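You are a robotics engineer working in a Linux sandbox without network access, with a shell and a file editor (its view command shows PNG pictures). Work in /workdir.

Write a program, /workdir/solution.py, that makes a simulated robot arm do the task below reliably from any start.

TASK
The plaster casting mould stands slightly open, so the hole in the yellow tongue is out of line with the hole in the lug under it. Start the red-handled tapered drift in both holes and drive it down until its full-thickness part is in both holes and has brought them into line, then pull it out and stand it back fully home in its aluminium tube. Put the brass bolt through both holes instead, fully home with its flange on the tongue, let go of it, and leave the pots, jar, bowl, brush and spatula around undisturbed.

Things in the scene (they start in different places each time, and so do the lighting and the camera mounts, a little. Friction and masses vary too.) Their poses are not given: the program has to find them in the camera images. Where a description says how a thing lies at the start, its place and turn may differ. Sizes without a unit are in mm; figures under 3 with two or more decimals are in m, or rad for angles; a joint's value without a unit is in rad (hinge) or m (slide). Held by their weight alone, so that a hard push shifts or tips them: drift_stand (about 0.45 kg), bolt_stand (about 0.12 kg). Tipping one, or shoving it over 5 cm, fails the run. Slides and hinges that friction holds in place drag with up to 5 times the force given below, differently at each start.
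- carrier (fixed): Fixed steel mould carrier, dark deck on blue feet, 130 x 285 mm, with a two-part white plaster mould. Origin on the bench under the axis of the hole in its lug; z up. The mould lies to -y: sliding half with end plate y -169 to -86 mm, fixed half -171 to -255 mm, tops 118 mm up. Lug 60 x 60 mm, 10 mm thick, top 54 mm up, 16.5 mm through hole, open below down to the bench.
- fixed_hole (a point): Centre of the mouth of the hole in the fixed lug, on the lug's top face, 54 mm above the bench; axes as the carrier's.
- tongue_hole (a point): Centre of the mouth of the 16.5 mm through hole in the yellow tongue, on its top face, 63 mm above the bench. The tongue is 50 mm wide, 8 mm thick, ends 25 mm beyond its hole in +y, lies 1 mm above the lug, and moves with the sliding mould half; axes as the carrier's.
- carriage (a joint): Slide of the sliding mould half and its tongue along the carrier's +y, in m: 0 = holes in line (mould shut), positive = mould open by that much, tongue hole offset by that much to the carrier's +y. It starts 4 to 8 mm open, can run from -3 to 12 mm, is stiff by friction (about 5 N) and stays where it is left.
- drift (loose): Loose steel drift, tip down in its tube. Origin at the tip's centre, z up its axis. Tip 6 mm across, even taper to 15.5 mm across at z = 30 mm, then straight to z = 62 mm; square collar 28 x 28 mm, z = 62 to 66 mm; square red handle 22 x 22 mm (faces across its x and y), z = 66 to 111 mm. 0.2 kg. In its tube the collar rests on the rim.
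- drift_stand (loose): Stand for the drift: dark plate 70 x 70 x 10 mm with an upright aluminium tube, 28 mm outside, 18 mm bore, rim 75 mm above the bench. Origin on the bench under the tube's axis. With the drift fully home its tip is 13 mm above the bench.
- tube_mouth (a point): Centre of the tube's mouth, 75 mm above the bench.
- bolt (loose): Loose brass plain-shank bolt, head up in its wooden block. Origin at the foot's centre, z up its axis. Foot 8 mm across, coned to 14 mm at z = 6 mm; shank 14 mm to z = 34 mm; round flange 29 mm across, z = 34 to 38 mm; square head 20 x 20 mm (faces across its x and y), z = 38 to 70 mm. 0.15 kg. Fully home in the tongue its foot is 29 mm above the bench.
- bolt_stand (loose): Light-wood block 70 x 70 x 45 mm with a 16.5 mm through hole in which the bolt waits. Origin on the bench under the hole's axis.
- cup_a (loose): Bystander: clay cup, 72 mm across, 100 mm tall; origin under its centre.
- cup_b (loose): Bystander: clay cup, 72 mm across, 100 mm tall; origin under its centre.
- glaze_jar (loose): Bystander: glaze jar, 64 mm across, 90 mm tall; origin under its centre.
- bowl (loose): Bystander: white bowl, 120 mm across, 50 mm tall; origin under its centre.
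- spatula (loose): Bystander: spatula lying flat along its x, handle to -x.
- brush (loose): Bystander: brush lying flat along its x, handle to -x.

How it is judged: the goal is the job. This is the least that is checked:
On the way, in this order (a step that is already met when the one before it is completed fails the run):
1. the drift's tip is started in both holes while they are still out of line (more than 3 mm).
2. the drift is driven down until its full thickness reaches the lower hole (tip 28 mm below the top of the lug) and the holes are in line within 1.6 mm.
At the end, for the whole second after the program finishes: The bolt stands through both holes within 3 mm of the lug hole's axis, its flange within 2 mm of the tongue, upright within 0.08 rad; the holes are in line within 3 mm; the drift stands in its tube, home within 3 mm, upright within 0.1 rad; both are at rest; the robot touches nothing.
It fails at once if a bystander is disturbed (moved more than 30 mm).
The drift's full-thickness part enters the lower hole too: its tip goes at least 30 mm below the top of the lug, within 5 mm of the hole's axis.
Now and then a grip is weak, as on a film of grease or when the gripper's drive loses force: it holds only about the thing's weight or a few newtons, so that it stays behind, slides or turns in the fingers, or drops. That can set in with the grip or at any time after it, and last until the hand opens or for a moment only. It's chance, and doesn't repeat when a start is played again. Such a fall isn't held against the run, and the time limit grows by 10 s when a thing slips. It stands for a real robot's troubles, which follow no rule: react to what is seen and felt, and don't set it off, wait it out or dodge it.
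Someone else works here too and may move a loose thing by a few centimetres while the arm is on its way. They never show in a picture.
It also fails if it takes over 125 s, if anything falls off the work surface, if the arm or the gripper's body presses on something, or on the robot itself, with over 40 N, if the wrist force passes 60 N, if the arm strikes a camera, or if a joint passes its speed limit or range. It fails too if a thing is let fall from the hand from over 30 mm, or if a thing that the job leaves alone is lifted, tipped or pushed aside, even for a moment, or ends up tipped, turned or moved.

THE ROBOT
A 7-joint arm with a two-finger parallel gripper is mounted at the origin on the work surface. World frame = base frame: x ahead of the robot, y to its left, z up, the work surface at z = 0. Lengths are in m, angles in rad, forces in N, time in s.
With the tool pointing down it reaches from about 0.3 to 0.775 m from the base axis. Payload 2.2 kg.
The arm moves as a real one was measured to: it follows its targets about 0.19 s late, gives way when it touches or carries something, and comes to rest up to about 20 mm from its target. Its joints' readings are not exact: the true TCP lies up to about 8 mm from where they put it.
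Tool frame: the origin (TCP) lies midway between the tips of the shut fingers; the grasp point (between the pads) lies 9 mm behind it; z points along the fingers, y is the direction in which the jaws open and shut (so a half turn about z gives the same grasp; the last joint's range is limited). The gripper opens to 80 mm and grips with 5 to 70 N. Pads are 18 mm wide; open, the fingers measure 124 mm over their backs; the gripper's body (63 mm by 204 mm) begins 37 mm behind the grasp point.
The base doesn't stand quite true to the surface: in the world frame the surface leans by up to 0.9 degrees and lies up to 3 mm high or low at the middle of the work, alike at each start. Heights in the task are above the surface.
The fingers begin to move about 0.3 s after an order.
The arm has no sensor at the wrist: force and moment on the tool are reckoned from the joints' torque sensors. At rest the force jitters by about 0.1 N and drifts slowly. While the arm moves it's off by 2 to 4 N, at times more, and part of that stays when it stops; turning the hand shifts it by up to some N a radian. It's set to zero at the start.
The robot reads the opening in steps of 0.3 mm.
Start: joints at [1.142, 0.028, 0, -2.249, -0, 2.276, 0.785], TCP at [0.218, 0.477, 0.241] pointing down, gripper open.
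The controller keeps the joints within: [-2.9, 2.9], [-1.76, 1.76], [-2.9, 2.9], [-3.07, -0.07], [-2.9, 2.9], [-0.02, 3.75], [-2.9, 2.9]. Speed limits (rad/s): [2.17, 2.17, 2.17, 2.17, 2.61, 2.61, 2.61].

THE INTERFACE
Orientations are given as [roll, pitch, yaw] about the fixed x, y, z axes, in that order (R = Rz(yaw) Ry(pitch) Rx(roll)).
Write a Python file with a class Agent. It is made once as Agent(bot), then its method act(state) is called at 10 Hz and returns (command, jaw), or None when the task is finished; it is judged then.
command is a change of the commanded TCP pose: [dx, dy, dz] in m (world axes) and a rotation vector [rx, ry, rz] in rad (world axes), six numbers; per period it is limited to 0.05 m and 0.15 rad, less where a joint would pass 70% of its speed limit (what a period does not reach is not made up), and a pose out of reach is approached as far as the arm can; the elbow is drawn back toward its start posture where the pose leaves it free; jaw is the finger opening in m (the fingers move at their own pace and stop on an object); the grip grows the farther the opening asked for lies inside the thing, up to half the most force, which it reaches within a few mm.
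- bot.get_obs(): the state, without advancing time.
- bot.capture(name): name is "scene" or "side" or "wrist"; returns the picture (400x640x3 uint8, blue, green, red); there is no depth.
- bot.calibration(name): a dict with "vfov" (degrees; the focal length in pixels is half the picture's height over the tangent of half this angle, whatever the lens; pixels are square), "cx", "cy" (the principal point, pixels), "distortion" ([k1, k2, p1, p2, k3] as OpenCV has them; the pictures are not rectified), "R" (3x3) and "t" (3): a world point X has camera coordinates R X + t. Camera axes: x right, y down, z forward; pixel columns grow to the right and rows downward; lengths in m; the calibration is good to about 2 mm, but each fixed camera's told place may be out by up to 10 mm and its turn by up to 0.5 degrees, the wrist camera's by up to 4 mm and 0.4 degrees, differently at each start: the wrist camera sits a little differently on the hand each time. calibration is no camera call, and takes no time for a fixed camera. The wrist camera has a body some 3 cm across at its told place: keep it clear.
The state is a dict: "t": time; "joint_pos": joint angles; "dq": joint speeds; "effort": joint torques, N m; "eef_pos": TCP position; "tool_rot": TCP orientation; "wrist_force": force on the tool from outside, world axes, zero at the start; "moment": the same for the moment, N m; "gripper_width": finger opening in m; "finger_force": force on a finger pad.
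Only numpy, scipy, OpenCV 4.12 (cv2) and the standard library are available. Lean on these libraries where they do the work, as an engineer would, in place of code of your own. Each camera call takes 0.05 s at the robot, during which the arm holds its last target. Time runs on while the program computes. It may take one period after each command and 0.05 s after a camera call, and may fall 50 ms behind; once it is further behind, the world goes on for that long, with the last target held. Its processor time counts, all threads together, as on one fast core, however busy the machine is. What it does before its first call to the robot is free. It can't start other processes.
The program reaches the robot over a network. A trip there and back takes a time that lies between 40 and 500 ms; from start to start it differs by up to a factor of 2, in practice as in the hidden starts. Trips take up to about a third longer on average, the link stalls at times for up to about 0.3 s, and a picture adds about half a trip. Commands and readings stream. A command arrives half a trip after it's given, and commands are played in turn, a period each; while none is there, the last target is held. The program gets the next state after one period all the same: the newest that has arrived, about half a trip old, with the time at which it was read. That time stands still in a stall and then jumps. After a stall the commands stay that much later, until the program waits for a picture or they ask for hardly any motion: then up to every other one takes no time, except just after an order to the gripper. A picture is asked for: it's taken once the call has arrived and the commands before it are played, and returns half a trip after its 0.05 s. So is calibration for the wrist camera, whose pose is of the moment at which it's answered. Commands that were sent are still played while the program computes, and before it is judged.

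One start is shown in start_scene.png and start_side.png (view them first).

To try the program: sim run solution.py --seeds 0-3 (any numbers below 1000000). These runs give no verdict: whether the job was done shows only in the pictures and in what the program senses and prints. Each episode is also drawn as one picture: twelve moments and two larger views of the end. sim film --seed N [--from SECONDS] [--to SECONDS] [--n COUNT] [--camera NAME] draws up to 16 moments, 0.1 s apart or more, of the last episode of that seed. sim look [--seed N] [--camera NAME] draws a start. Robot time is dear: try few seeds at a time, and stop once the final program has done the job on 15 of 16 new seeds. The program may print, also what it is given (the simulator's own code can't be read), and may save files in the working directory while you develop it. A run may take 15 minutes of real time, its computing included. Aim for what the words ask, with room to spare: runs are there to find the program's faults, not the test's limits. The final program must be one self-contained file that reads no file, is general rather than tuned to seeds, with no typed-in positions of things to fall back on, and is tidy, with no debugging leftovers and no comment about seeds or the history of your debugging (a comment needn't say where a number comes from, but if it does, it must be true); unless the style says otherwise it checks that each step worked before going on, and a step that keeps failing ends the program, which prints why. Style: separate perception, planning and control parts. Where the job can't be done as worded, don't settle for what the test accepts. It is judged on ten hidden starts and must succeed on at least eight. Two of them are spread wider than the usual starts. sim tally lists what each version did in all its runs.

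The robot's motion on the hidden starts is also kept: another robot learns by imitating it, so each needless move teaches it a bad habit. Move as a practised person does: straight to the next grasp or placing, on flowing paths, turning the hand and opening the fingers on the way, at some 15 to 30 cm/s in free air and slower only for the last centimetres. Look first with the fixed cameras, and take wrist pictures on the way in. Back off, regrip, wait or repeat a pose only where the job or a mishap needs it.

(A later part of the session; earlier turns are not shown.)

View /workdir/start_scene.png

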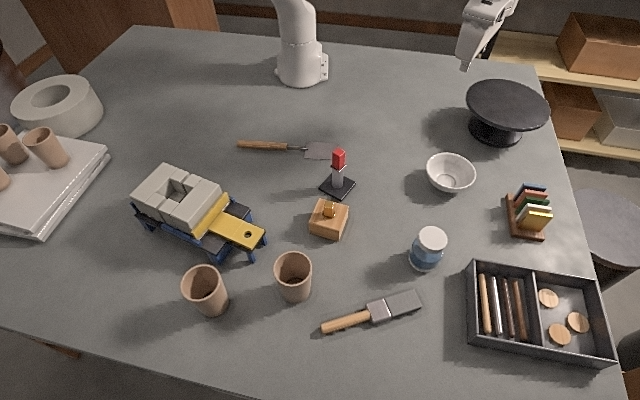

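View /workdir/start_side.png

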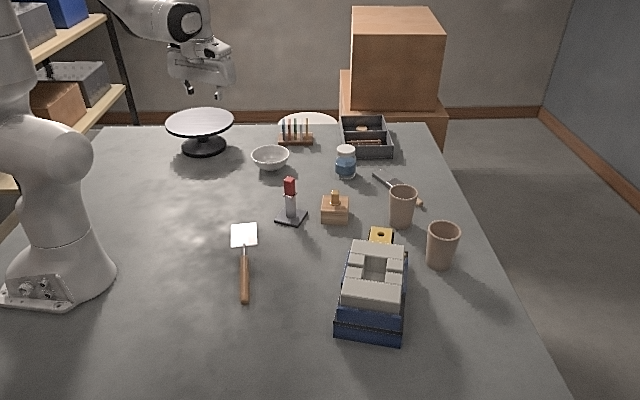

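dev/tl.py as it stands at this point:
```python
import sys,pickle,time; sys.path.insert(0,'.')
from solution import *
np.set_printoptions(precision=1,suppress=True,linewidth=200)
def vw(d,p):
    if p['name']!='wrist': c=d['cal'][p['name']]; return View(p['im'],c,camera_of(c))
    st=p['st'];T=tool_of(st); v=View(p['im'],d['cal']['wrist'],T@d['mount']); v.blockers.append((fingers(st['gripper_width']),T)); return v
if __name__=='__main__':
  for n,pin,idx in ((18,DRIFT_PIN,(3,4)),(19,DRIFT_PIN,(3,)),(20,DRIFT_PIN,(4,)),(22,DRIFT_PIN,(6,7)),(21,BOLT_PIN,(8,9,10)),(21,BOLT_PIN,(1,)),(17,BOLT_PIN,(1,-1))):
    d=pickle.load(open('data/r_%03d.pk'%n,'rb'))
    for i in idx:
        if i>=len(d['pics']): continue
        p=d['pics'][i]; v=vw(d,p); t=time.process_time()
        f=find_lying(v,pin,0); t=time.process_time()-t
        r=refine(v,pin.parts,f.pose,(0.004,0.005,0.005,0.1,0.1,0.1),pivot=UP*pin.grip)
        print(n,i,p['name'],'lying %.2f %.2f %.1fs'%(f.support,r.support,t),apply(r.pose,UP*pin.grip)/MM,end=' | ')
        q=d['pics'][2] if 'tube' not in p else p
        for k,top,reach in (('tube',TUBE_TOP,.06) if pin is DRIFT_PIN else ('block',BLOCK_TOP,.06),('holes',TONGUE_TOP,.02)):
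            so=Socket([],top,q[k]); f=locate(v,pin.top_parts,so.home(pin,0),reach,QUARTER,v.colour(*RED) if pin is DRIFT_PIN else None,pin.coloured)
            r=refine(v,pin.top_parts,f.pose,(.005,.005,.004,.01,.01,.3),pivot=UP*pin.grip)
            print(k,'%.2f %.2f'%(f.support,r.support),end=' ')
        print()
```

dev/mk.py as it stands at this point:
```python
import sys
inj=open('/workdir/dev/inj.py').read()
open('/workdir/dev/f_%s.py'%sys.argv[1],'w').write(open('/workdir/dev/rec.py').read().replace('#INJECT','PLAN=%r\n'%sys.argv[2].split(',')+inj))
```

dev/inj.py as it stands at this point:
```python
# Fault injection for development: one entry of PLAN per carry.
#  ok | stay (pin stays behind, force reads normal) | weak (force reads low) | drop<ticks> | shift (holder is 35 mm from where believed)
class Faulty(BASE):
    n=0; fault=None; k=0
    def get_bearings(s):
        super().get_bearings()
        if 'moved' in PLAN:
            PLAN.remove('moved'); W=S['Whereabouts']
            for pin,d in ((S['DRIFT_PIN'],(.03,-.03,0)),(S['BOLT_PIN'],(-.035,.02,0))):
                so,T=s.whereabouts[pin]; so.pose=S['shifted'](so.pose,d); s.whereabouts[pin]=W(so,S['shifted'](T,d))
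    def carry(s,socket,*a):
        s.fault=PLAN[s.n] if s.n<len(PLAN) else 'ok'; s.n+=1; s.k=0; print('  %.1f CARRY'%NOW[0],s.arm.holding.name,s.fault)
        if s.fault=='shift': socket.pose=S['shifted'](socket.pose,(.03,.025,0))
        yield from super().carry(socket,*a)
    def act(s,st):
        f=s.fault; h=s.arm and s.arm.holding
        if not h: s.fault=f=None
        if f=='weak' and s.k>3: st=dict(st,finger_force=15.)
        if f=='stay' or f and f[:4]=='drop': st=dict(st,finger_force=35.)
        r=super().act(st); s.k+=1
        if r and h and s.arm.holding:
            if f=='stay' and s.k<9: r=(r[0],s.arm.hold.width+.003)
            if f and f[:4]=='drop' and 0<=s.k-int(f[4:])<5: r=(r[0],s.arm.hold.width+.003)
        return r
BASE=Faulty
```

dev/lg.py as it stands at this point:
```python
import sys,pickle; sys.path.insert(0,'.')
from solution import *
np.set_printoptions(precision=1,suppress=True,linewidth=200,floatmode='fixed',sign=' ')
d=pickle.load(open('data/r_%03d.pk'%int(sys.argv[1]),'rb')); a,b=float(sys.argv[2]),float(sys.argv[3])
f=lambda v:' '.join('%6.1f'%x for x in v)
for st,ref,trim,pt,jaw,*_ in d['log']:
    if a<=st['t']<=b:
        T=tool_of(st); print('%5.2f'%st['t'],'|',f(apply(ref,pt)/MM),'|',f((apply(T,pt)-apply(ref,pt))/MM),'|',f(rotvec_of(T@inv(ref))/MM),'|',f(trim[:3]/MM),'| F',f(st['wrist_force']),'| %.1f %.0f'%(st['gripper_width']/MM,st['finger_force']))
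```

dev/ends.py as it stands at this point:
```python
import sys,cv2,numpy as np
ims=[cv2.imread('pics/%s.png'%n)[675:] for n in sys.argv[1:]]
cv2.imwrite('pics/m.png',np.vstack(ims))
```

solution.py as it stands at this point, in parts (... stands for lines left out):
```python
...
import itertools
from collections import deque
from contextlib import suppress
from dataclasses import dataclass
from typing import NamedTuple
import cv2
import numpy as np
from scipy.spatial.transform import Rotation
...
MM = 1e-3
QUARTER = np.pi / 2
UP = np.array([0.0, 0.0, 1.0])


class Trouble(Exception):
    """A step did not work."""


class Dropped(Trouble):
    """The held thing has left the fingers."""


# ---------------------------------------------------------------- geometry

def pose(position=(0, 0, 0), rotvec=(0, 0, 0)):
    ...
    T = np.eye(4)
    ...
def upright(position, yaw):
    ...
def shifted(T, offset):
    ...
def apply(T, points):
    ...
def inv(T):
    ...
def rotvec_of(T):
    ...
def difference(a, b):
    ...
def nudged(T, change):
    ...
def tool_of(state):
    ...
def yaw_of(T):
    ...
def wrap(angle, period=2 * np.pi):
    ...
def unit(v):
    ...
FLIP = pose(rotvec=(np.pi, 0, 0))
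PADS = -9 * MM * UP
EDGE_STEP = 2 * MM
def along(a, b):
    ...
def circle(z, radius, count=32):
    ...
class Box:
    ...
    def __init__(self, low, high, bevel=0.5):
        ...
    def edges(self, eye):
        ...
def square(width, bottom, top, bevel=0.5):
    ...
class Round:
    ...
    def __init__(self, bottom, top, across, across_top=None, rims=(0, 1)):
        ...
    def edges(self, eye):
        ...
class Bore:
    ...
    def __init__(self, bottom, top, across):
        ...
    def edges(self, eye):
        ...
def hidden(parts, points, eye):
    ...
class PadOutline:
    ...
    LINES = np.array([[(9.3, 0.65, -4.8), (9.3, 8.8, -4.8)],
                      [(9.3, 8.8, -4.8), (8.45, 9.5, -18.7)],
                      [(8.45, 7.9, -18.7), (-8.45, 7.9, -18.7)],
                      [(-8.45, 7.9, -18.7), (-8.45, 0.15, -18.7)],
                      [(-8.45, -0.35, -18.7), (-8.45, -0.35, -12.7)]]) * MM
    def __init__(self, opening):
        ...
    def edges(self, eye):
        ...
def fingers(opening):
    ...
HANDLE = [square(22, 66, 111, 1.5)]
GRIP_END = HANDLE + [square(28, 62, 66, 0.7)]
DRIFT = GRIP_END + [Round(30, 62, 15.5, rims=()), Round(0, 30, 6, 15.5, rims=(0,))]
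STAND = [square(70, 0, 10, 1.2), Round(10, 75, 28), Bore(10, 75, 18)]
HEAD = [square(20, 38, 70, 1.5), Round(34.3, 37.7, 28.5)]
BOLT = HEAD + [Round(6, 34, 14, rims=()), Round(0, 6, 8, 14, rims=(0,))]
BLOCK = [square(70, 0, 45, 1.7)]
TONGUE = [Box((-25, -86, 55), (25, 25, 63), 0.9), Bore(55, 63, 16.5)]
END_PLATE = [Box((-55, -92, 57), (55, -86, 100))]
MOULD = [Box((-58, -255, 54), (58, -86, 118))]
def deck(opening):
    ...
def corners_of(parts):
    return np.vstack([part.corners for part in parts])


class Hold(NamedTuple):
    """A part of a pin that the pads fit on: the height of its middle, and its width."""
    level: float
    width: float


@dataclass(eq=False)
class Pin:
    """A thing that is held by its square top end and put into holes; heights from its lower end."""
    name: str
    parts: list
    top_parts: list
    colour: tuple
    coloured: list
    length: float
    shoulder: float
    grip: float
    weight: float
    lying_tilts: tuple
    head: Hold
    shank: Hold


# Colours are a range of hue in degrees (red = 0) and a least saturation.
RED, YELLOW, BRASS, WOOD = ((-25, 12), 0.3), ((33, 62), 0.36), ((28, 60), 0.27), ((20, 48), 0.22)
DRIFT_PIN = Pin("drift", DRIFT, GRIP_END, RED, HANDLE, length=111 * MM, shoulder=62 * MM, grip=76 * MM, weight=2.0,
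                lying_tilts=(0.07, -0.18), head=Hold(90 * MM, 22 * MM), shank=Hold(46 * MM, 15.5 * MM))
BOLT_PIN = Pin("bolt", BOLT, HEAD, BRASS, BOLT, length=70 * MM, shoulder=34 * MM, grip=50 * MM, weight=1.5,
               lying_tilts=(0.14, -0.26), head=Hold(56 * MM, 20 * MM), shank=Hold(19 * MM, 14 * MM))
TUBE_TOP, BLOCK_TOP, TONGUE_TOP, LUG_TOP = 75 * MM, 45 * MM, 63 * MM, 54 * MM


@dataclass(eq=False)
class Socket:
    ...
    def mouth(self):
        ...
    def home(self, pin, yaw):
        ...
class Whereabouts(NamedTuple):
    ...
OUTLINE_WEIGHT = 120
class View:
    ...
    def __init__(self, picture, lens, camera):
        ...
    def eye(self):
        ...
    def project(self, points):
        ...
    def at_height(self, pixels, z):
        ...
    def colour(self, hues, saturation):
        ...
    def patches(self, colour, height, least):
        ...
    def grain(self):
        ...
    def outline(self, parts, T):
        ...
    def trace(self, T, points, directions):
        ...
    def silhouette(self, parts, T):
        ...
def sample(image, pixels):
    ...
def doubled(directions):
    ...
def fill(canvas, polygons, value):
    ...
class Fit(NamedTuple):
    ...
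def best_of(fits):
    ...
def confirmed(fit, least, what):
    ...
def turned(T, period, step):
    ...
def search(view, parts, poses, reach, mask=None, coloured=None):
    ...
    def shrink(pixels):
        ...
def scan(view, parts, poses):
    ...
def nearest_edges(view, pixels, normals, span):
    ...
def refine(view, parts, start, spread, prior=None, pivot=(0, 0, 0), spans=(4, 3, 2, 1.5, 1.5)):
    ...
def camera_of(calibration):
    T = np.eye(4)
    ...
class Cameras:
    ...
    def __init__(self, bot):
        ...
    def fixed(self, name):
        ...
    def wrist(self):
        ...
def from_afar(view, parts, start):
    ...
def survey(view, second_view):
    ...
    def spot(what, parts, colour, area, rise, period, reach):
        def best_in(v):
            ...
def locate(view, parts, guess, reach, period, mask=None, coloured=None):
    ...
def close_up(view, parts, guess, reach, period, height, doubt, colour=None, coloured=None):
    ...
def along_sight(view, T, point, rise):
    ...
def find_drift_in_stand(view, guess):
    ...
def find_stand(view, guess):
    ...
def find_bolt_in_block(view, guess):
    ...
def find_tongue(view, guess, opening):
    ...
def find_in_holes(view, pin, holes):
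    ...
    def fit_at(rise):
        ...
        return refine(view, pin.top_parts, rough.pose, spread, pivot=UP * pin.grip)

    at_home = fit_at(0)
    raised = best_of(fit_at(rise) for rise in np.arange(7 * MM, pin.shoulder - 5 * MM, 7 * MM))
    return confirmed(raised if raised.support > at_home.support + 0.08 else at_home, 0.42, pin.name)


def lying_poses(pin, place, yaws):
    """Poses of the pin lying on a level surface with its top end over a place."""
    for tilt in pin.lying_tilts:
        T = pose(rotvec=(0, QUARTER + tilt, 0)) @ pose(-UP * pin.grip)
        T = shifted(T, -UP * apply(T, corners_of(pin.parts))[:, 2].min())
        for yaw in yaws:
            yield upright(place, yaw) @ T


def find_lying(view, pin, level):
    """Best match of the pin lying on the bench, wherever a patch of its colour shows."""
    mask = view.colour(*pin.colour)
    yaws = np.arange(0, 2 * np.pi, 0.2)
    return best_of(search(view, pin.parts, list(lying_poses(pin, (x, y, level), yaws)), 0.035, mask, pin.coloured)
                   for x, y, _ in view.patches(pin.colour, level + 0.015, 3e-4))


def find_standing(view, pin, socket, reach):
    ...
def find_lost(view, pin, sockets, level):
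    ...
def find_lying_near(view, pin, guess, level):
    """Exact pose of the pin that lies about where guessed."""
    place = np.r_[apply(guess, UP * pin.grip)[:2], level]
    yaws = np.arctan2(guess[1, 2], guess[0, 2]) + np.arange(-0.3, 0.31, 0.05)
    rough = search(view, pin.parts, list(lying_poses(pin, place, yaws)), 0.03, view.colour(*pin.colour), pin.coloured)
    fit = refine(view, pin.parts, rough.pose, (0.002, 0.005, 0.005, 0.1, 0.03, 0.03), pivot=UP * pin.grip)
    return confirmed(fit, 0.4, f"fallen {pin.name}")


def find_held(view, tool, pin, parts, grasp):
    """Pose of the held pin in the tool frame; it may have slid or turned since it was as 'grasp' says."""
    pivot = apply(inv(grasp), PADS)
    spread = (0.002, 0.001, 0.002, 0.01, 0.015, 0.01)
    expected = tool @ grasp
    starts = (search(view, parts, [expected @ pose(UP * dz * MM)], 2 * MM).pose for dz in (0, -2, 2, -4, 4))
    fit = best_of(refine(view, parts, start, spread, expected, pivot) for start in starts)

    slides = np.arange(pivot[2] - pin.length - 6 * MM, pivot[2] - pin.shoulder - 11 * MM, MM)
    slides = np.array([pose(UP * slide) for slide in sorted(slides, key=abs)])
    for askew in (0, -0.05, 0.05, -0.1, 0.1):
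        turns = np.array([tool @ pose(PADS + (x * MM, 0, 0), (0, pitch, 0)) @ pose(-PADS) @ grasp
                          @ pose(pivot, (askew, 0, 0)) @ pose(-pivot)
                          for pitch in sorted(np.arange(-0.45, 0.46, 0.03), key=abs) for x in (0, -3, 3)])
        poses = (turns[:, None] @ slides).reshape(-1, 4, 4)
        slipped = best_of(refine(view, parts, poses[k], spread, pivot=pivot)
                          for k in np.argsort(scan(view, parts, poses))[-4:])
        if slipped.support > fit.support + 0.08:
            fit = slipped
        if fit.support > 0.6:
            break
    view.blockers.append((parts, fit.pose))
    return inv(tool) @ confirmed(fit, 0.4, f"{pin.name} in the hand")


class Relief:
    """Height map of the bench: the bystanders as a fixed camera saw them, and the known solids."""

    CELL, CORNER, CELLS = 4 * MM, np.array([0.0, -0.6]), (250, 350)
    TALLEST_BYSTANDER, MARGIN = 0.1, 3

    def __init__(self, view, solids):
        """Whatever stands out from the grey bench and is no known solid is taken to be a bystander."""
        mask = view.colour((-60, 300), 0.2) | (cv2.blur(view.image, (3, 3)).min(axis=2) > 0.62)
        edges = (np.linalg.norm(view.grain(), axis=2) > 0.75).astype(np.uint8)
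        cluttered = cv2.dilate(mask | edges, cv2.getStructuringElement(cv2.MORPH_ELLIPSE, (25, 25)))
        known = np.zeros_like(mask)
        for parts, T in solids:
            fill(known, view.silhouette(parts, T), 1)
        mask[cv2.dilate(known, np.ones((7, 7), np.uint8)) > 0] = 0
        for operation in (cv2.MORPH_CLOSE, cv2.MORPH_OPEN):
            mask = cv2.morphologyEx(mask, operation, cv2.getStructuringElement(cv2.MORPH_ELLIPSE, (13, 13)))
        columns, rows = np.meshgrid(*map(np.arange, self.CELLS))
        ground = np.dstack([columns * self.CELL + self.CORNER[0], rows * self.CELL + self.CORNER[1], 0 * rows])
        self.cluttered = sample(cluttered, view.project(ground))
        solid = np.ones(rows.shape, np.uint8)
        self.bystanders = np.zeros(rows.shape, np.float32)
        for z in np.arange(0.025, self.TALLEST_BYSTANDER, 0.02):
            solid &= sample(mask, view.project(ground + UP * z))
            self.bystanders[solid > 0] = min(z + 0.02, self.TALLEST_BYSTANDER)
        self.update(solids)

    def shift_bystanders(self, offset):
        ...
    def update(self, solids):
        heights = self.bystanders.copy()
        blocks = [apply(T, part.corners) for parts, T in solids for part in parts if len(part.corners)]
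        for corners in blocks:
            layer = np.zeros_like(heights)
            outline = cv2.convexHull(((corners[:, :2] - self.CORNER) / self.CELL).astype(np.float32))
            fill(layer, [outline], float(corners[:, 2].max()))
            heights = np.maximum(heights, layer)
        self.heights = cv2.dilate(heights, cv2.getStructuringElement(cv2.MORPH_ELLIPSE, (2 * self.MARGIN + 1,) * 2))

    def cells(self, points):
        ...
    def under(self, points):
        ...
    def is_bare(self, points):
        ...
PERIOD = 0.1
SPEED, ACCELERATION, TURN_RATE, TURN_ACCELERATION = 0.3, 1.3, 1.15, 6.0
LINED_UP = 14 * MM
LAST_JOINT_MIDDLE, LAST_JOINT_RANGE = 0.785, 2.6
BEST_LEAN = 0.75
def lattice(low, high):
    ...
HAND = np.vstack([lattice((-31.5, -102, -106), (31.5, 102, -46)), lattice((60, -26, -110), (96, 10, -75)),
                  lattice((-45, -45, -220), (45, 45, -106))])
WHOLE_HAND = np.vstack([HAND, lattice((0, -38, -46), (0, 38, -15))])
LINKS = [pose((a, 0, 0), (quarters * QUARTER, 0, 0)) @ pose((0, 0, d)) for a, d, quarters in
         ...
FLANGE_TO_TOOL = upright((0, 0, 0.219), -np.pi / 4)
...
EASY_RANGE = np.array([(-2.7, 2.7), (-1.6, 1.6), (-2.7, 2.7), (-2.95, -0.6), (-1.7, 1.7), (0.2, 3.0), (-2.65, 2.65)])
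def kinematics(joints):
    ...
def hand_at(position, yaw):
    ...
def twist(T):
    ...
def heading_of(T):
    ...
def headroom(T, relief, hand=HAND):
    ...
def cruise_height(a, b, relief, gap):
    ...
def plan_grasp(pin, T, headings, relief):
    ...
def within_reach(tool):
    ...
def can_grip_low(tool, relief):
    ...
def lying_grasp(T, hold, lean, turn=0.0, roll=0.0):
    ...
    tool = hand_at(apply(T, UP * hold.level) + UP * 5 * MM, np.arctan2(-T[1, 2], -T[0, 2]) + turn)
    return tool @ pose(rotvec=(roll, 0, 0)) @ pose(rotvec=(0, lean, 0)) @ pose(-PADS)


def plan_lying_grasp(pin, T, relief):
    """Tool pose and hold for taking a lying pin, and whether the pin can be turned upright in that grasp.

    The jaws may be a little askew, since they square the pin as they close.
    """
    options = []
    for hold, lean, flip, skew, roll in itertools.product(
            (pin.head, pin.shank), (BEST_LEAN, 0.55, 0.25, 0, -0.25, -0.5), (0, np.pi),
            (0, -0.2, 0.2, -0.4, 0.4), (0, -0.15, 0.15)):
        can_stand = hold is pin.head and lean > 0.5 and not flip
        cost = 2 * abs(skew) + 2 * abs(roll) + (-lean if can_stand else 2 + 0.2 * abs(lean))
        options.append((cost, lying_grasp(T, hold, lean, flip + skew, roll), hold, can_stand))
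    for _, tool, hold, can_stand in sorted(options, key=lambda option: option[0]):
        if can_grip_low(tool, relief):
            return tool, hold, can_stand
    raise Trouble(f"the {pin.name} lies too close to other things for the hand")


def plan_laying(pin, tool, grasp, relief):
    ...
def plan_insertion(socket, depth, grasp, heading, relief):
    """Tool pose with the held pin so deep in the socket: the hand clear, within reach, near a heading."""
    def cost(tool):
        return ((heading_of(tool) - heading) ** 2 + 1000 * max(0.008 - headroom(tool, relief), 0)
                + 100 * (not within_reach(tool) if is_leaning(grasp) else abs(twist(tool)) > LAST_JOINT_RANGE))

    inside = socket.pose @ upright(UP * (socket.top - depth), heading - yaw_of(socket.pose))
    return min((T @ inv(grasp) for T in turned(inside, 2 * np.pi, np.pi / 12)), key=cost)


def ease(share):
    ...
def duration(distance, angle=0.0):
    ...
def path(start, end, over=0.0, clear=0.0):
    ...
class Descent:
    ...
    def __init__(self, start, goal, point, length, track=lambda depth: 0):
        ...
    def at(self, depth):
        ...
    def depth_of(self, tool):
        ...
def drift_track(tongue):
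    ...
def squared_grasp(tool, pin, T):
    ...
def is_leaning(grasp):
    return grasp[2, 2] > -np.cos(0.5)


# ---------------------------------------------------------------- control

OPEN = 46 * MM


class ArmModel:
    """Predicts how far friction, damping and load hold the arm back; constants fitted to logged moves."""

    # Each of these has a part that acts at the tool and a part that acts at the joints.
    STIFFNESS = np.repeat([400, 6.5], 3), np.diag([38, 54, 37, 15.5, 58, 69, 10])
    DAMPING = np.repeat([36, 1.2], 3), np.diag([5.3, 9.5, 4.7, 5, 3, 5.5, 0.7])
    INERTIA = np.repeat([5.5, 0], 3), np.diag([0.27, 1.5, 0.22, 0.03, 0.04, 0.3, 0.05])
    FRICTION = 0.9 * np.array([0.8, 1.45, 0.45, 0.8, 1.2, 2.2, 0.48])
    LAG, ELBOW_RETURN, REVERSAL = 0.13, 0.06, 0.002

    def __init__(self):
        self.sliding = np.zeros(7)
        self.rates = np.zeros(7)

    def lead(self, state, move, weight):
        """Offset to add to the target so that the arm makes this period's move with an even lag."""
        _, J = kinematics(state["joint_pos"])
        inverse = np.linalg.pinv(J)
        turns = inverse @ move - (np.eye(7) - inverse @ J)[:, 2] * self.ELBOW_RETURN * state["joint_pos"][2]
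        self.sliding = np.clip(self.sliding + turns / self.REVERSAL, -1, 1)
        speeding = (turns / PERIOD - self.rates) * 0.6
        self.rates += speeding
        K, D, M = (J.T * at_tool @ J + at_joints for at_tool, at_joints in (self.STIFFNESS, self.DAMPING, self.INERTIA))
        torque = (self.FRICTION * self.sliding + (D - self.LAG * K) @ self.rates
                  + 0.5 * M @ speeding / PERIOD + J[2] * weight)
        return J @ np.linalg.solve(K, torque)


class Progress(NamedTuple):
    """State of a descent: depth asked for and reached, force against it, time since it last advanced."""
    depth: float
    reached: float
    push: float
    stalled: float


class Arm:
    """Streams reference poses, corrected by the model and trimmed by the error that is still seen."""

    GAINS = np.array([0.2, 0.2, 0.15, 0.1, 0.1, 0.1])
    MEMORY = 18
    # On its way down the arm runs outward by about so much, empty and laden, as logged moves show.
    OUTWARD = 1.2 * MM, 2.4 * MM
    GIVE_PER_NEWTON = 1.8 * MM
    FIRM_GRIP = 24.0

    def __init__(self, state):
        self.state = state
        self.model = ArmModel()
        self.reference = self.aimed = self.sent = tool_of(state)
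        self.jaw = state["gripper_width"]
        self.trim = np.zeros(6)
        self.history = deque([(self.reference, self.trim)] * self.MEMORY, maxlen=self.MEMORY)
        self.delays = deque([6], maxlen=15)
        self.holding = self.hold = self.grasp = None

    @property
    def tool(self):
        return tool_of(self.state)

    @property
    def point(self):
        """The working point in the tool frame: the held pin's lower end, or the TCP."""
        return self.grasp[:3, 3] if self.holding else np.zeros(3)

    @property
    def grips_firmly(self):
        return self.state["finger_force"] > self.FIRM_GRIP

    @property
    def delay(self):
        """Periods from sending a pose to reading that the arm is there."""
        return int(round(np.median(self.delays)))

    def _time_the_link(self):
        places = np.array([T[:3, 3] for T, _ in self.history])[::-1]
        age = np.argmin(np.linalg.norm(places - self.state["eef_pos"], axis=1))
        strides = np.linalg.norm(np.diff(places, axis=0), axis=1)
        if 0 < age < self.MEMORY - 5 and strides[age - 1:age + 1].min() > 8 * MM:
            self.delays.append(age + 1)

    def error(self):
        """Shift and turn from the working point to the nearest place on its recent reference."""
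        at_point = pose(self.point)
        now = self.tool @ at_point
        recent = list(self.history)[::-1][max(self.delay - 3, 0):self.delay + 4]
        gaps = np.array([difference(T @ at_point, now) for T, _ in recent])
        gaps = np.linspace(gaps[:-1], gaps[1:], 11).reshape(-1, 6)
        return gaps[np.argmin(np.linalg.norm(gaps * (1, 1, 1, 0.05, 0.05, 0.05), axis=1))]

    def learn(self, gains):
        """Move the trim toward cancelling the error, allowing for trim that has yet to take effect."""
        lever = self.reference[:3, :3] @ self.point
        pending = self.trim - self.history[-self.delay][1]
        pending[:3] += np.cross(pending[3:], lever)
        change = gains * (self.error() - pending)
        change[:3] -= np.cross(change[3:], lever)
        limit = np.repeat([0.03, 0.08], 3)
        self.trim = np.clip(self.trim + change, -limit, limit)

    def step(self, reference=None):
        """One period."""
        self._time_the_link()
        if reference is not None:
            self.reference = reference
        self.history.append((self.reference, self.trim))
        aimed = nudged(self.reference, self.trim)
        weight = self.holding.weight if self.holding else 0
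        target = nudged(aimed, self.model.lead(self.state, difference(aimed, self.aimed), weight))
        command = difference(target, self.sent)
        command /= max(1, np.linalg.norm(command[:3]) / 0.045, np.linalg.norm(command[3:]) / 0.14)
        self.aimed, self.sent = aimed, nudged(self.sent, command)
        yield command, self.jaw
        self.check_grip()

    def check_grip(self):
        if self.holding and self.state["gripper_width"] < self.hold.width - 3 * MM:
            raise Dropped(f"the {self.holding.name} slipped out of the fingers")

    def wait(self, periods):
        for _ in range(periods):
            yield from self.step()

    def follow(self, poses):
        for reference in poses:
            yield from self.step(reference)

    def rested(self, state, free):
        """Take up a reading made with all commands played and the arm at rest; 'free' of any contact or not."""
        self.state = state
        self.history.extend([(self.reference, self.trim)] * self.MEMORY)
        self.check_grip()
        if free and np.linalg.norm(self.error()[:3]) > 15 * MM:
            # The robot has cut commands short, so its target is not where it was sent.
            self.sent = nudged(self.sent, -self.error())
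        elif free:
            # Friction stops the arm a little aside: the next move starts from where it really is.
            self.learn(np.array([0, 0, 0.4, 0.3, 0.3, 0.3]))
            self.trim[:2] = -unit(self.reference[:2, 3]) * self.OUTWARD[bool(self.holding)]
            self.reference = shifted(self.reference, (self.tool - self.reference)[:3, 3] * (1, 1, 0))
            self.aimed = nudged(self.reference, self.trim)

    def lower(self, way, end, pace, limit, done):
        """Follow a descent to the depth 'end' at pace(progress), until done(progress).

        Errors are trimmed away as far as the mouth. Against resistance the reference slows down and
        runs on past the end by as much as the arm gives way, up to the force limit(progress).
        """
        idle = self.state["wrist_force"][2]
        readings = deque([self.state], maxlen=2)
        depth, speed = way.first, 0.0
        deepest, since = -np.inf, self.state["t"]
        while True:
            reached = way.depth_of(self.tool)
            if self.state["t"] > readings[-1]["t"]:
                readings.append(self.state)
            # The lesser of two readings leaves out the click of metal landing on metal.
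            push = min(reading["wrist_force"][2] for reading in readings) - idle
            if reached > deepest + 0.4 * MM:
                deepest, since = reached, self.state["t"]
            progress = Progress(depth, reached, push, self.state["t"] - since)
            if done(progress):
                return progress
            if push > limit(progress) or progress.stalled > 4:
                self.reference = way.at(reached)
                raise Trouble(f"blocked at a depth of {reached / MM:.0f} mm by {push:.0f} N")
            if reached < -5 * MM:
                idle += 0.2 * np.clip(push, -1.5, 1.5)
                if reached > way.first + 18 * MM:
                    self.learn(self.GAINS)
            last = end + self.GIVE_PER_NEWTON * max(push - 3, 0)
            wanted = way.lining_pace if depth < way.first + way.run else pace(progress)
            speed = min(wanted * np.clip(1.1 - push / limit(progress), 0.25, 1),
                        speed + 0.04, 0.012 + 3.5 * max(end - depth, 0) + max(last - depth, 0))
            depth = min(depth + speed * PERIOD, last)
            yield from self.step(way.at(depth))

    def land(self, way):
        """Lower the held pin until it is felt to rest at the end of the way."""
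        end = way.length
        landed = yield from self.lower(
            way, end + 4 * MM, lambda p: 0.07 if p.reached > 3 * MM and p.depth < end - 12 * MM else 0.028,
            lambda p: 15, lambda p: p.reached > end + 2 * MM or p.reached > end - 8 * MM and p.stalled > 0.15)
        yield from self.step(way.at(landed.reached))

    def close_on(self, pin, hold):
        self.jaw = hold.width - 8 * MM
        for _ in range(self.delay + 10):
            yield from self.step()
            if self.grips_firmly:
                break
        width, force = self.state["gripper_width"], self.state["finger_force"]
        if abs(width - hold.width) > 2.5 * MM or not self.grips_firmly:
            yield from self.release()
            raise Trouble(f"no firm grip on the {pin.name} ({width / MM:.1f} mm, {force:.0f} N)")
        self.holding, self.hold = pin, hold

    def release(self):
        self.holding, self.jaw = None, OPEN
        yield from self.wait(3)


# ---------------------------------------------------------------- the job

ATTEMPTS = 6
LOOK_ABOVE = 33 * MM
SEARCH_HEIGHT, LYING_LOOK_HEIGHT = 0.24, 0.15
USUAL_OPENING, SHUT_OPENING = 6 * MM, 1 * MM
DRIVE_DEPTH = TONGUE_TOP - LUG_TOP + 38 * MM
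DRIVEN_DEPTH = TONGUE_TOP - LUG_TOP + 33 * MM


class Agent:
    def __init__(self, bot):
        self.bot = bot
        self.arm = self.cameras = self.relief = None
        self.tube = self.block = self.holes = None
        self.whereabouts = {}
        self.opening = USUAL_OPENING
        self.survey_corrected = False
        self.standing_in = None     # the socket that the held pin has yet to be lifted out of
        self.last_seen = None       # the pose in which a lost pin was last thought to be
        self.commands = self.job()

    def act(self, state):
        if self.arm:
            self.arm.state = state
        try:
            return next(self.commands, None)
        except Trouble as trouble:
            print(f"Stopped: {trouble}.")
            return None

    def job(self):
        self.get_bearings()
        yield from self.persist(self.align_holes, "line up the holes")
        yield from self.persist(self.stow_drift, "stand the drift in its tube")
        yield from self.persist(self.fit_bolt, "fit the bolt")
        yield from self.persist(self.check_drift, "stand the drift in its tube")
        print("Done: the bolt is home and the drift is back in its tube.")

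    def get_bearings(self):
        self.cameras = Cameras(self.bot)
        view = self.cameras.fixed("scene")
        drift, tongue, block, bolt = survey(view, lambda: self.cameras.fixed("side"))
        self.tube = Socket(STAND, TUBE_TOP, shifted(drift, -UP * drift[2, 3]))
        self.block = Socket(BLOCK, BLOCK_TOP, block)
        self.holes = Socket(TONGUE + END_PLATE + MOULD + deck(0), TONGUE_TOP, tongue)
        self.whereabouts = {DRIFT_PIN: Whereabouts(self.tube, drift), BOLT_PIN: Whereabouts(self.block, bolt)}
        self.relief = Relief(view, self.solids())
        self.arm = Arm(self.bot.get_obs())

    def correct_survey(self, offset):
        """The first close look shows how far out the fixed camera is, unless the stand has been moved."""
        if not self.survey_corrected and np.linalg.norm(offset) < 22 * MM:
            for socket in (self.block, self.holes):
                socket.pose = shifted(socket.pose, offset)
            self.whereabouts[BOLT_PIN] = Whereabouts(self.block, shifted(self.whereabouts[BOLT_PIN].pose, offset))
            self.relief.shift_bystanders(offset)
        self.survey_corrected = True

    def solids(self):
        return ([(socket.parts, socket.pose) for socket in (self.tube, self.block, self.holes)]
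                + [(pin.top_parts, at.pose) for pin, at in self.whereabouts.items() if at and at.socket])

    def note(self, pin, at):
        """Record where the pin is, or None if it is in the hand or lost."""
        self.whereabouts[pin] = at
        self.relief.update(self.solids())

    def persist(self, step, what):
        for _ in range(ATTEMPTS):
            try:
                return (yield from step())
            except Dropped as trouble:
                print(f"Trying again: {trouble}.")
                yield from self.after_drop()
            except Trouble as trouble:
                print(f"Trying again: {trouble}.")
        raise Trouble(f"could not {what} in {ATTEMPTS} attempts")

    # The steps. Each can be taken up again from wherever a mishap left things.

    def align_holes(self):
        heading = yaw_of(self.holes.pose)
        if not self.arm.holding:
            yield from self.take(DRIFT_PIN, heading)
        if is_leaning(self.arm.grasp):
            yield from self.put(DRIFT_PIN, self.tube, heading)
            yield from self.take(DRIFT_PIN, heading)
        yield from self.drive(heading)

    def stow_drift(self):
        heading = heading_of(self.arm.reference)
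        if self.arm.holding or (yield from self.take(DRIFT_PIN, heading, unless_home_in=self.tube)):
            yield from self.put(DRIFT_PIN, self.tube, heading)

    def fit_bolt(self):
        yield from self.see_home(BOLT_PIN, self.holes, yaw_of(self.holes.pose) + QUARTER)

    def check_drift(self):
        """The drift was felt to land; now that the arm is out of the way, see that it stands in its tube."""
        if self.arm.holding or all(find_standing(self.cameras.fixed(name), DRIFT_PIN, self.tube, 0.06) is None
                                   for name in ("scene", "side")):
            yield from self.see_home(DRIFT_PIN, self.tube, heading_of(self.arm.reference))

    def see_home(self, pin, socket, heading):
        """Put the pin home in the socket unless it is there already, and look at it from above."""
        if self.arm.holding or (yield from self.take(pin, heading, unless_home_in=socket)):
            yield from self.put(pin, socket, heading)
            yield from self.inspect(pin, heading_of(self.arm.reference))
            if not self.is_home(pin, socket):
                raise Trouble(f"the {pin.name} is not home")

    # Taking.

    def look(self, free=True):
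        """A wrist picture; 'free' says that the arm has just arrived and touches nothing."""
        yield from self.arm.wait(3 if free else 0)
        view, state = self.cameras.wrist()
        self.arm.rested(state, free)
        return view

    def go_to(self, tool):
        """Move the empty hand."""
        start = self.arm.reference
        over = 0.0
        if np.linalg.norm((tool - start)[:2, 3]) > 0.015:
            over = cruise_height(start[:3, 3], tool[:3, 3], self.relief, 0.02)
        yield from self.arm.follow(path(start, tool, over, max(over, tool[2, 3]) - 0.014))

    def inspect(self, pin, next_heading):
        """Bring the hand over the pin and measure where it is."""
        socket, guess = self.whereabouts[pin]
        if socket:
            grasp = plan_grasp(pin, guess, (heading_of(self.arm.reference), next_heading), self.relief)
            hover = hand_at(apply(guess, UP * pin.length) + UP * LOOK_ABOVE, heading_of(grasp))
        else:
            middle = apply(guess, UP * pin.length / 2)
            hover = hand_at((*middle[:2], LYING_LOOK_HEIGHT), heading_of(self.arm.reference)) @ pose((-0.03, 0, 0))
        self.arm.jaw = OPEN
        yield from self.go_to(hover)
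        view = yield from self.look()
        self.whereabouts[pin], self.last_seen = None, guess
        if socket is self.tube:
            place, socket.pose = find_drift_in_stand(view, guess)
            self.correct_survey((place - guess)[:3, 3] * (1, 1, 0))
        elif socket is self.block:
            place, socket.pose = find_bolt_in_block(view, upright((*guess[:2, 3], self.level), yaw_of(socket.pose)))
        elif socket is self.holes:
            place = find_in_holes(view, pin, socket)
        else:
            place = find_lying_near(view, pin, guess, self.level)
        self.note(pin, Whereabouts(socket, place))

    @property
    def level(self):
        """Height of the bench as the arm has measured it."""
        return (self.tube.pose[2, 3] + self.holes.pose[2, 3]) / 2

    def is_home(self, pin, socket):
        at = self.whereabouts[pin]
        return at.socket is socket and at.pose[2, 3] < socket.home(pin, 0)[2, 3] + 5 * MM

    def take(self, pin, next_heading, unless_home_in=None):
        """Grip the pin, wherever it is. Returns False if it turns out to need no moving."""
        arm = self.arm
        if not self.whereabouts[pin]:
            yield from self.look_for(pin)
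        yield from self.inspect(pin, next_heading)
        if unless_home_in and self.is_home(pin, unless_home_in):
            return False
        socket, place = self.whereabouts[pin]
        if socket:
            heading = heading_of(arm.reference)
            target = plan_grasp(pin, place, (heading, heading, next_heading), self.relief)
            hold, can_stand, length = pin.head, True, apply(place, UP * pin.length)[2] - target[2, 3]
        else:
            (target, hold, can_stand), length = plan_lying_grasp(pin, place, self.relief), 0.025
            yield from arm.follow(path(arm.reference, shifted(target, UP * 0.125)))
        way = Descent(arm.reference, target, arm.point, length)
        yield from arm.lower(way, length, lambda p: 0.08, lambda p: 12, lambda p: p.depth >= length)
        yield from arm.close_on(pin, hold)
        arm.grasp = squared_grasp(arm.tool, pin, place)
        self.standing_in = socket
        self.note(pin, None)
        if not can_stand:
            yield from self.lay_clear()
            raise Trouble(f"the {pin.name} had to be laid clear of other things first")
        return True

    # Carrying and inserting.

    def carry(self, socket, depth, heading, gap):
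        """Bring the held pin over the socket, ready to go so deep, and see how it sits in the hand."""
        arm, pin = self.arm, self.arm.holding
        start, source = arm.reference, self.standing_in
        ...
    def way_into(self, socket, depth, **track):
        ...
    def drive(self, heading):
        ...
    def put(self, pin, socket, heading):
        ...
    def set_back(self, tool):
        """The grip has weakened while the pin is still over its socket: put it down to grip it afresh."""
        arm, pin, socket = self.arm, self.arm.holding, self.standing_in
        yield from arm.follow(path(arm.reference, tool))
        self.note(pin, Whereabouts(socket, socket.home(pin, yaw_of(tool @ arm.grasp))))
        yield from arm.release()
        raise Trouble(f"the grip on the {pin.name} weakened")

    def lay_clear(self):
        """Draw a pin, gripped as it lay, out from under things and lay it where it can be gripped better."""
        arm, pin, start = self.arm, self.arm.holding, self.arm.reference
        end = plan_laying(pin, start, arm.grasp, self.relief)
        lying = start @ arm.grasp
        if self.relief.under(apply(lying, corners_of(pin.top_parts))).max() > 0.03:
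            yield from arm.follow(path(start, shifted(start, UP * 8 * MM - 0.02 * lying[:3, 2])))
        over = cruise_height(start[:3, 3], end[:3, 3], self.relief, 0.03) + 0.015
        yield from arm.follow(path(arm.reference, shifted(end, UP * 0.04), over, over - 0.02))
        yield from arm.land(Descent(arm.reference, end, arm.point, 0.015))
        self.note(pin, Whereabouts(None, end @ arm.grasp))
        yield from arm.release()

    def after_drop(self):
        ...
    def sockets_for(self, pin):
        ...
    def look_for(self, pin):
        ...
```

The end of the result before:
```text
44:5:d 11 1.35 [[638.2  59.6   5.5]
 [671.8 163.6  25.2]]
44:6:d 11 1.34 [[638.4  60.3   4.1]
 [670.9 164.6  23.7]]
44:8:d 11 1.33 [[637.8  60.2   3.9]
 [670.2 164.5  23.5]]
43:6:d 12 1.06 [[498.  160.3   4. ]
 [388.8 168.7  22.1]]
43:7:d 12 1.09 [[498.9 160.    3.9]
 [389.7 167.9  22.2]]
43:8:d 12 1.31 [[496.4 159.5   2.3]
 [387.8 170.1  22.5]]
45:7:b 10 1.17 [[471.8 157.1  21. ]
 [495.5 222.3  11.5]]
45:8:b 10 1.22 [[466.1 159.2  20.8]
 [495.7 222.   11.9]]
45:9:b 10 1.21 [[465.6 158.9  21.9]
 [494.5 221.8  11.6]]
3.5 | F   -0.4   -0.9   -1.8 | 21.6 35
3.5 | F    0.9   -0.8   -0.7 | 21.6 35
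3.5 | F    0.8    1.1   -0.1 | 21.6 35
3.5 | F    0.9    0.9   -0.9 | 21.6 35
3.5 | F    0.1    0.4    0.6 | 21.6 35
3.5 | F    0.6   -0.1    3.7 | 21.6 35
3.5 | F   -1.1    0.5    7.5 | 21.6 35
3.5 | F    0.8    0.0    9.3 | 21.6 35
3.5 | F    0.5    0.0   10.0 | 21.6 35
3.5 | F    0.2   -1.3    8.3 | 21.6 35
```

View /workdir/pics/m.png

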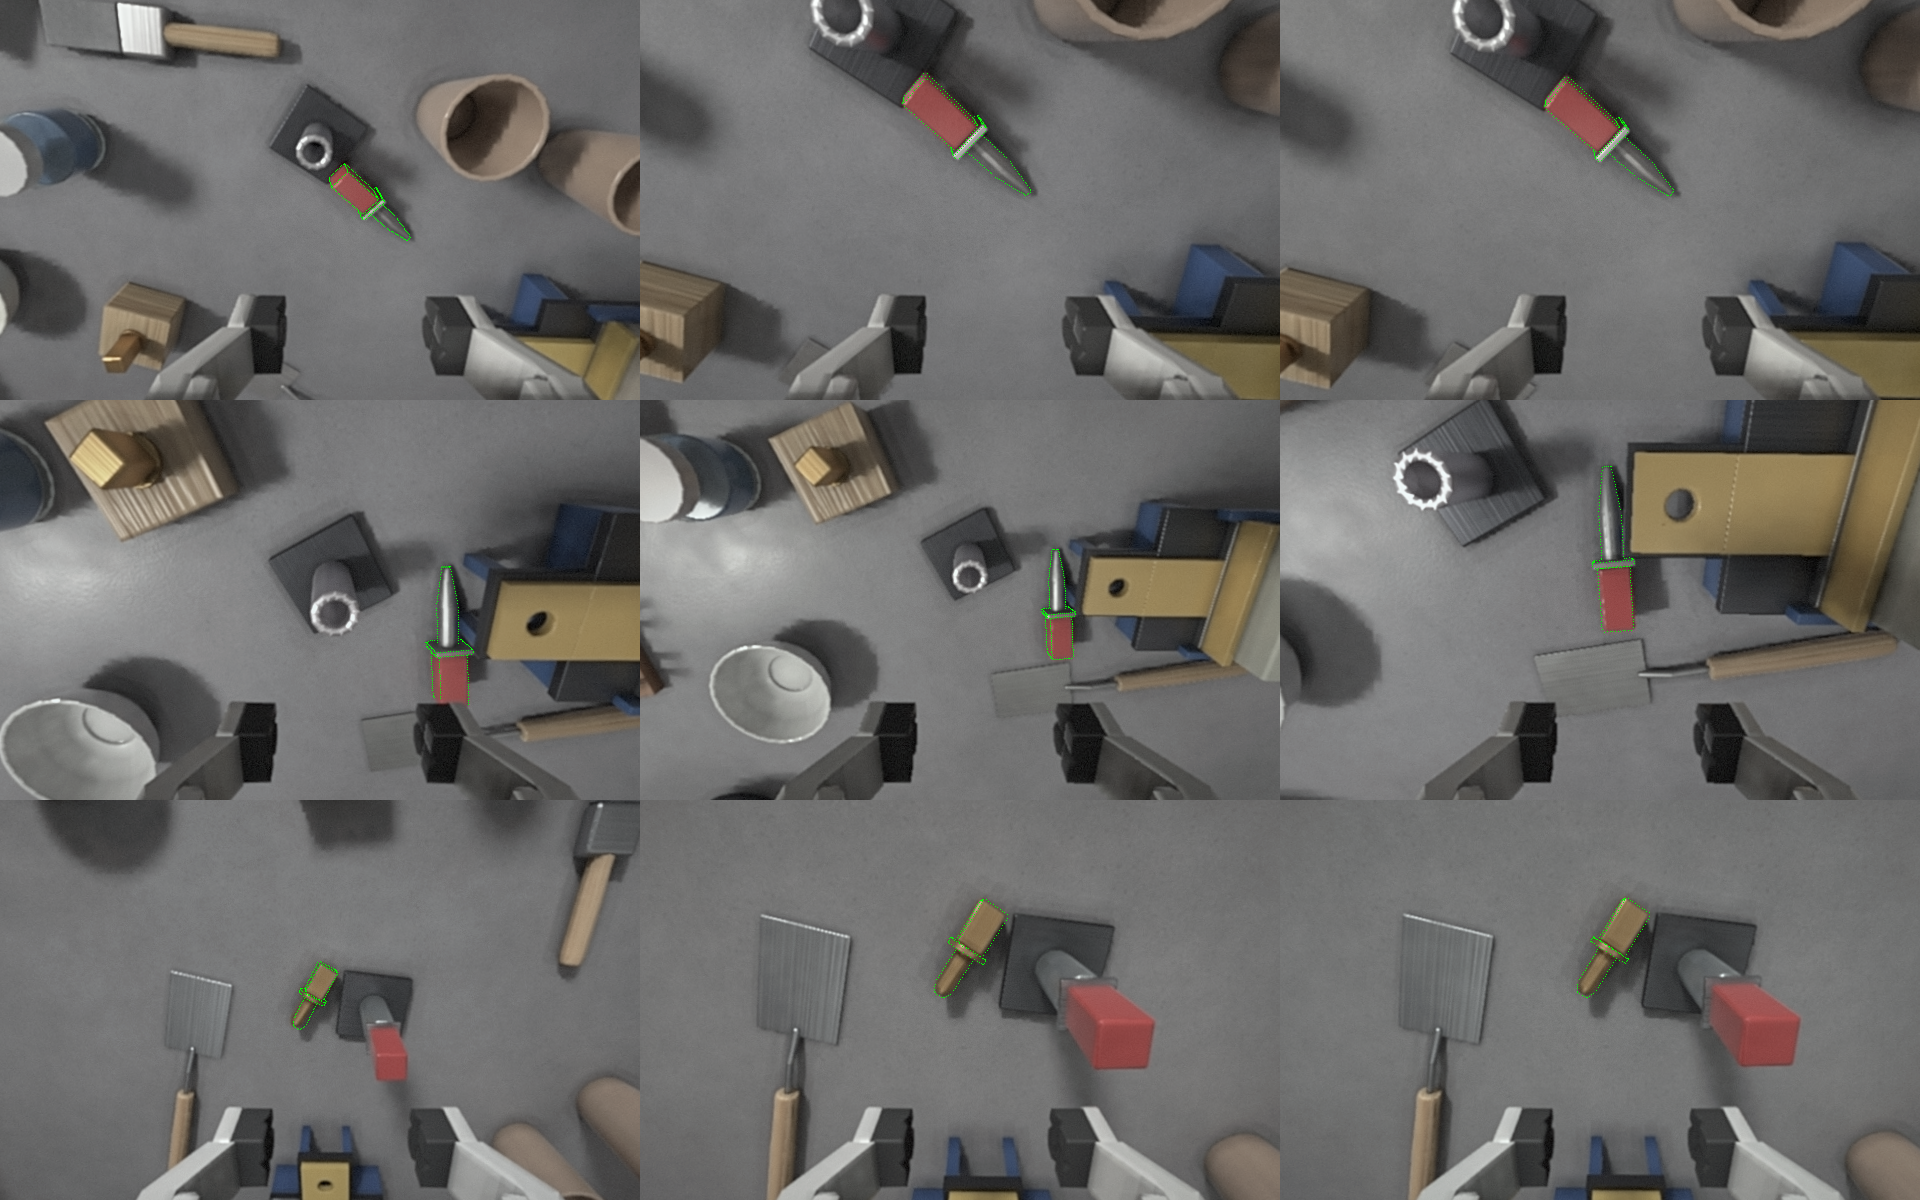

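```bash
cd /workdir && python3 - <<'E'
p='dev/a.py'; s=open(p).read()
s=s.replace('lying_tilts: tuple','lying_tilt: float').replace('lying_tilts=(0.07, -0.18)','lying_tilt=-0.18').replace('lying_tilts=(0.14, -0.26)','lying_tilt=0.14')
open(p,'w').write(s)
p='dev/b.py'; s=open(p).read()
a=s.index('    for tilt in pin.lying_tilts'); b=s.index('def find_lying(')
s=s[:a]+'''    T = pose(rotvec=(0, QUARTER + pin.lying_tilt, 0)) @ pose(-UP * pin.grip)
    T = shifted(T, -UP * apply(T, corners_of(pin.parts))[:, 2].min())
    return [upright(place, yaw) @ T for yaw in yaws]


'''+s[b:]
s=s.replace('list(lying_poses(pin, (x, y, level), yaws))','lying_poses(pin, (x, y, level), yaws)').replace('list(lying_poses(pin, place, yaws))','lying_poses(pin, place, yaws)')
s=s.replace('np.arange(-0.3, 0.31, 0.05)','np.arange(-0.6, 0.61, 0.05)')
s=s.replace('''    The jaws may be a little askew, since they square the pin as they close.''','''    Where there is no room for that, any grasp will do that can lift the pin clear, even one askew.''')
s=s.replace("can_stand = hold is pin.head and lean > 0.5 and not flip","can_stand = hold is pin.head and lean > 0.5 and flip == skew == roll == 0")
s=s.replace('''    return min((T @ inv(grasp) for T in turned(inside, 2 * np.pi, np.pi / 12)), key=cost)
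''','''    tool = min((T @ inv(grasp) for T in turned(inside, 2 * np.pi, np.pi / 12)), key=cost)
    if is_leaning(grasp) and not (within_reach(tool) and headroom(tool, relief) > 0):
        raise Trouble("there is no room at the hole for a leaning hand")
    return tool
''')
s=s.replace('''    TALLEST_BYSTANDER, MARGIN = 0.1, 3
''','''    TALLEST_BYSTANDER = 0.1
''').replace('''        heights = self.bystanders.copy()
''','''        heights = cv2.dilate(self.bystanders, disc(5))
''').replace("cv2.dilate(heights, cv2.getStructuringElement(cv2.MORPH_ELLIPSE, (2 * self.MARGIN + 1,) * 2))","cv2.dilate(heights, disc(5))")
s=s.replace("cv2.getStructuringElement(cv2.MORPH_ELLIPSE, (25, 25))","disc(25)").replace("cv2.getStructuringElement(cv2.MORPH_ELLIPSE, (13, 13))","disc(13)")
s=s.replace('''class Relief:''','''def disc(across):
    return cv2.getStructuringElement(cv2.MORPH_ELLIPSE, (across, across))


class Relief:''')
open(p,'w').write(s)
p='dev/c.py'; s=open(p).read()
s=s.replace('self.holding = self.hold = self.grasp','self.holding = self.held_width = self.grasp').replace('self.hold.width - 3','self.held_width - 3')
s=s.replace('def close_on(self, pin, hold):','''def close_on(self, pin, hold, squarely):''')
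s=s.replace('''        if abs(width - hold.width) > 2.5 * MM or not self.grips_firmly:''','''        least, most = (-2.5 * MM, 2.5 * MM) if squarely else (-4 * MM, 8 * MM)
        if not (least < width - hold.width < most and self.grips_firmly):''')
s=s.replace('self.holding, self.hold = pin, hold','self.holding, self.held_width = pin, min(width, hold.width)')
open(p,'w').write(s)
p='dev/d.py'; s=open(p).read()
a=s.index('        socket, place = self.whereabouts[pin]\n        if socket:\n            heading'); b=s.index('    # Carrying and')
s=s[:a]+'''        socket, place = self.whereabouts[pin]
        if socket:
            heading = heading_of(arm.reference)
            target = plan_grasp(pin, place, (heading, heading, next_heading), self.relief)
            yield from self.grip(pin, pin.head, target, apply(place, UP * pin.length)[2] - target[2, 3])
        else:
            yield from self.pick_up(pin, place)
        return True

    def grip(self, pin, hold, target, length, squarely=True):
        """Lower the fingers so far past the pin's top, to the target, and close them."""
        arm = self.arm
        way = Descent(arm.reference, target, arm.point, length)
        yield from arm.lower(way, length, lambda p: 0.08, lambda p: 12, lambda p: p.depth >= length)
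        yield from arm.close_on(pin, hold, squarely)
        self.standing_in, place = self.whereabouts[pin]
        arm.grasp = squared_grasp(arm.tool, pin, place)
        self.note(pin, None)

'''+s[b:]
s=s.replace('''    def lay_clear(self):
        """Draw a pin, gripped as it lay, out from under things and lay it where it can be gripped better."""
        arm, pin, start = self.arm, self.arm.holding, self.arm.reference
        end = plan_laying(pin, start, arm.grasp, self.relief)
''','''    def pick_up(self, pin, place):
        """Grip a fallen pin so that it can be turned upright, or failing that, move it to where it can be."""
        target, hold, can_stand = plan_lying_grasp(pin, place, self.relief)
        laid = None if can_stand else plan_laying(pin, target, inv(target) @ place, self.relief)
        yield from self.arm.follow(path(self.arm.reference, shifted(target, UP * 0.125)))
        yield from self.grip(pin, hold, target, 0.025, squarely=can_stand)
        if not can_stand:
            yield from self.lay_down(laid)

    def lay_down(self, end):
        """Draw a pin, gripped as it lay, out from under things and let go of it at the tool pose 'end'."""
        arm, pin, start = self.arm, self.arm.holding, self.arm.reference
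''')
s=s.replace('''        yield from arm.land(Descent(arm.reference, end, arm.point, 0.015))
        self.note(pin, Whereabouts(None, end @ arm.grasp))
        yield from arm.release()
''','''        with suppress(Blocked):
            yield from arm.land(Descent(arm.reference, end, arm.point, 0.015))
        self.note(pin, Whereabouts(None, end @ arm.grasp))
        yield from arm.release()
        raise Trouble(f"the {pin.name} had to be laid clear of other things first")
''').replace('ATTEMPTS = 6','ATTEMPTS = 8')
open(p,'w').write(s)
p='dev/c.py'; s=open(p).read(); s=s.replace('raise Trouble(f"blocked','raise Blocked(f"blocked'); open(p,'w').write(s)
p='dev/a.py'; s=open(p).read(); s=s.replace('class Dropped(Trouble):','''class Blocked(Trouble):
    """Something is in the way of a descent."""


class Dropped(Trouble):'''); open(p,'w').write(s)
p='dev/inj.py'; s=open(p).read(); s=s.replace('s.arm.hold.width','s.arm.held_width'); open(p,'w').write(s)
E
cat dev/[abcd].py > solution.py
cat > dev/tg3.py <<'E'
import sys; sys.path.insert(0,'dev')
from tl import *
maps=[]
for n,idx,pin in ((19,3,DRIFT_PIN),(20,4,DRIFT_PIN),(22,7,DRIFT_PIN),(44,5,DRIFT_PIN),(43,7,DRIFT_PIN),(45,7,BOLT_PIN)):
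    d=pickle.load(open('data/r_%03d.pk'%n,'rb')); p=d['pics'][idx]; sv=vw(d,d['pics'][1]); dr,to,bl,bo=survey(sv,None)
    tube=Socket(STAND,TUBE_TOP,p['tube']); holes=Socket(TONGUE+END_PLATE+MOULD+deck(0),TONGUE_TOP,p['holes']); block=Socket(BLOCK,BLOCK_TOP,p['block'])
    with suppress(Trouble): holes.pose=find_tongue(vw(d,p),holes.pose,.003)
    R=Relief(sv,[(STAND,shifted(dr,-UP*.013)),(holes.parts,to),(BLOCK,bl),(GRIP_END,dr),(HEAD,bo)]); R.shift_bystanders((p['tube']-dr)[:3,3]); R.update([(s.parts,s.pose) for s in (tube,holes,block)]+[(HEAD,bo) if pin is DRIFT_PIN else (GRIP_END,tube.home(DRIFT_PIN,0))])
    T=find_lying(vw(d,p),pin,0).pose; T=find_lying_near(vw(d,p),pin,T,0)
    m=np.dstack([R.heights*2000,R.cluttered*120,R.heights*0]).clip(0,255).astype(np.uint8)
    def dr_(T,c):
        for x in apply(T,corners_of(pin.parts)): m[R.cells(x[None])]=c
    dr_(T,(0,0,255))
    try:
        t=time.process_time(); tool,h,ok=plan_lying_grasp(pin,T,R); g=inv(tool)@T; print(n,'grasp',ok,h,'pin axis',g[:3,2]*10,end=' ')
        if not ok:
            end=plan_laying(pin,tool,g,R); T=end@g; dr_(T,(255,255,255)); print('lay',(end-tool)[:3,3]/MM,plan_lying_grasp(pin,T,R)[2],end='')
        print(' %.2fs'%(time.process_time()-t))
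    except Trouble as e: print(n,e)
    maps.append(m)
cv2.imwrite('pics/m.png',np.hstack(maps))
E
python3 dev/tg3.py
```

View /workdir/pics/m.png

```text
19 grasp False Hold(level=0.046, width=0.0155) pin axis [9.9 1.7 0.3] lay [ 160. -200.    0.] True 0.33s
20 grasp False Hold(level=0.046, width=0.0155) pin axis [10.  -0.   0.5] lay [-200. -360.    0.] True 0.97s
22 grasp False Hold(level=0.09, width=0.022) pin axis [-9.1 -0.3 -4.2] lay [  40. -280.    0.] True 0.21s
44 the drift lies too close to other things for the hand
43 grasp False Hold(level=0.09, width=0.022) pin axis [-9.7  2.  -1.6] lay [-120.  160.    0.] True 0.18s
45 grasp False Hold(level=0.019, width=0.014) pin axis [7.8 0.2 6.3] 45 there is no bare place to lay the bolt
```

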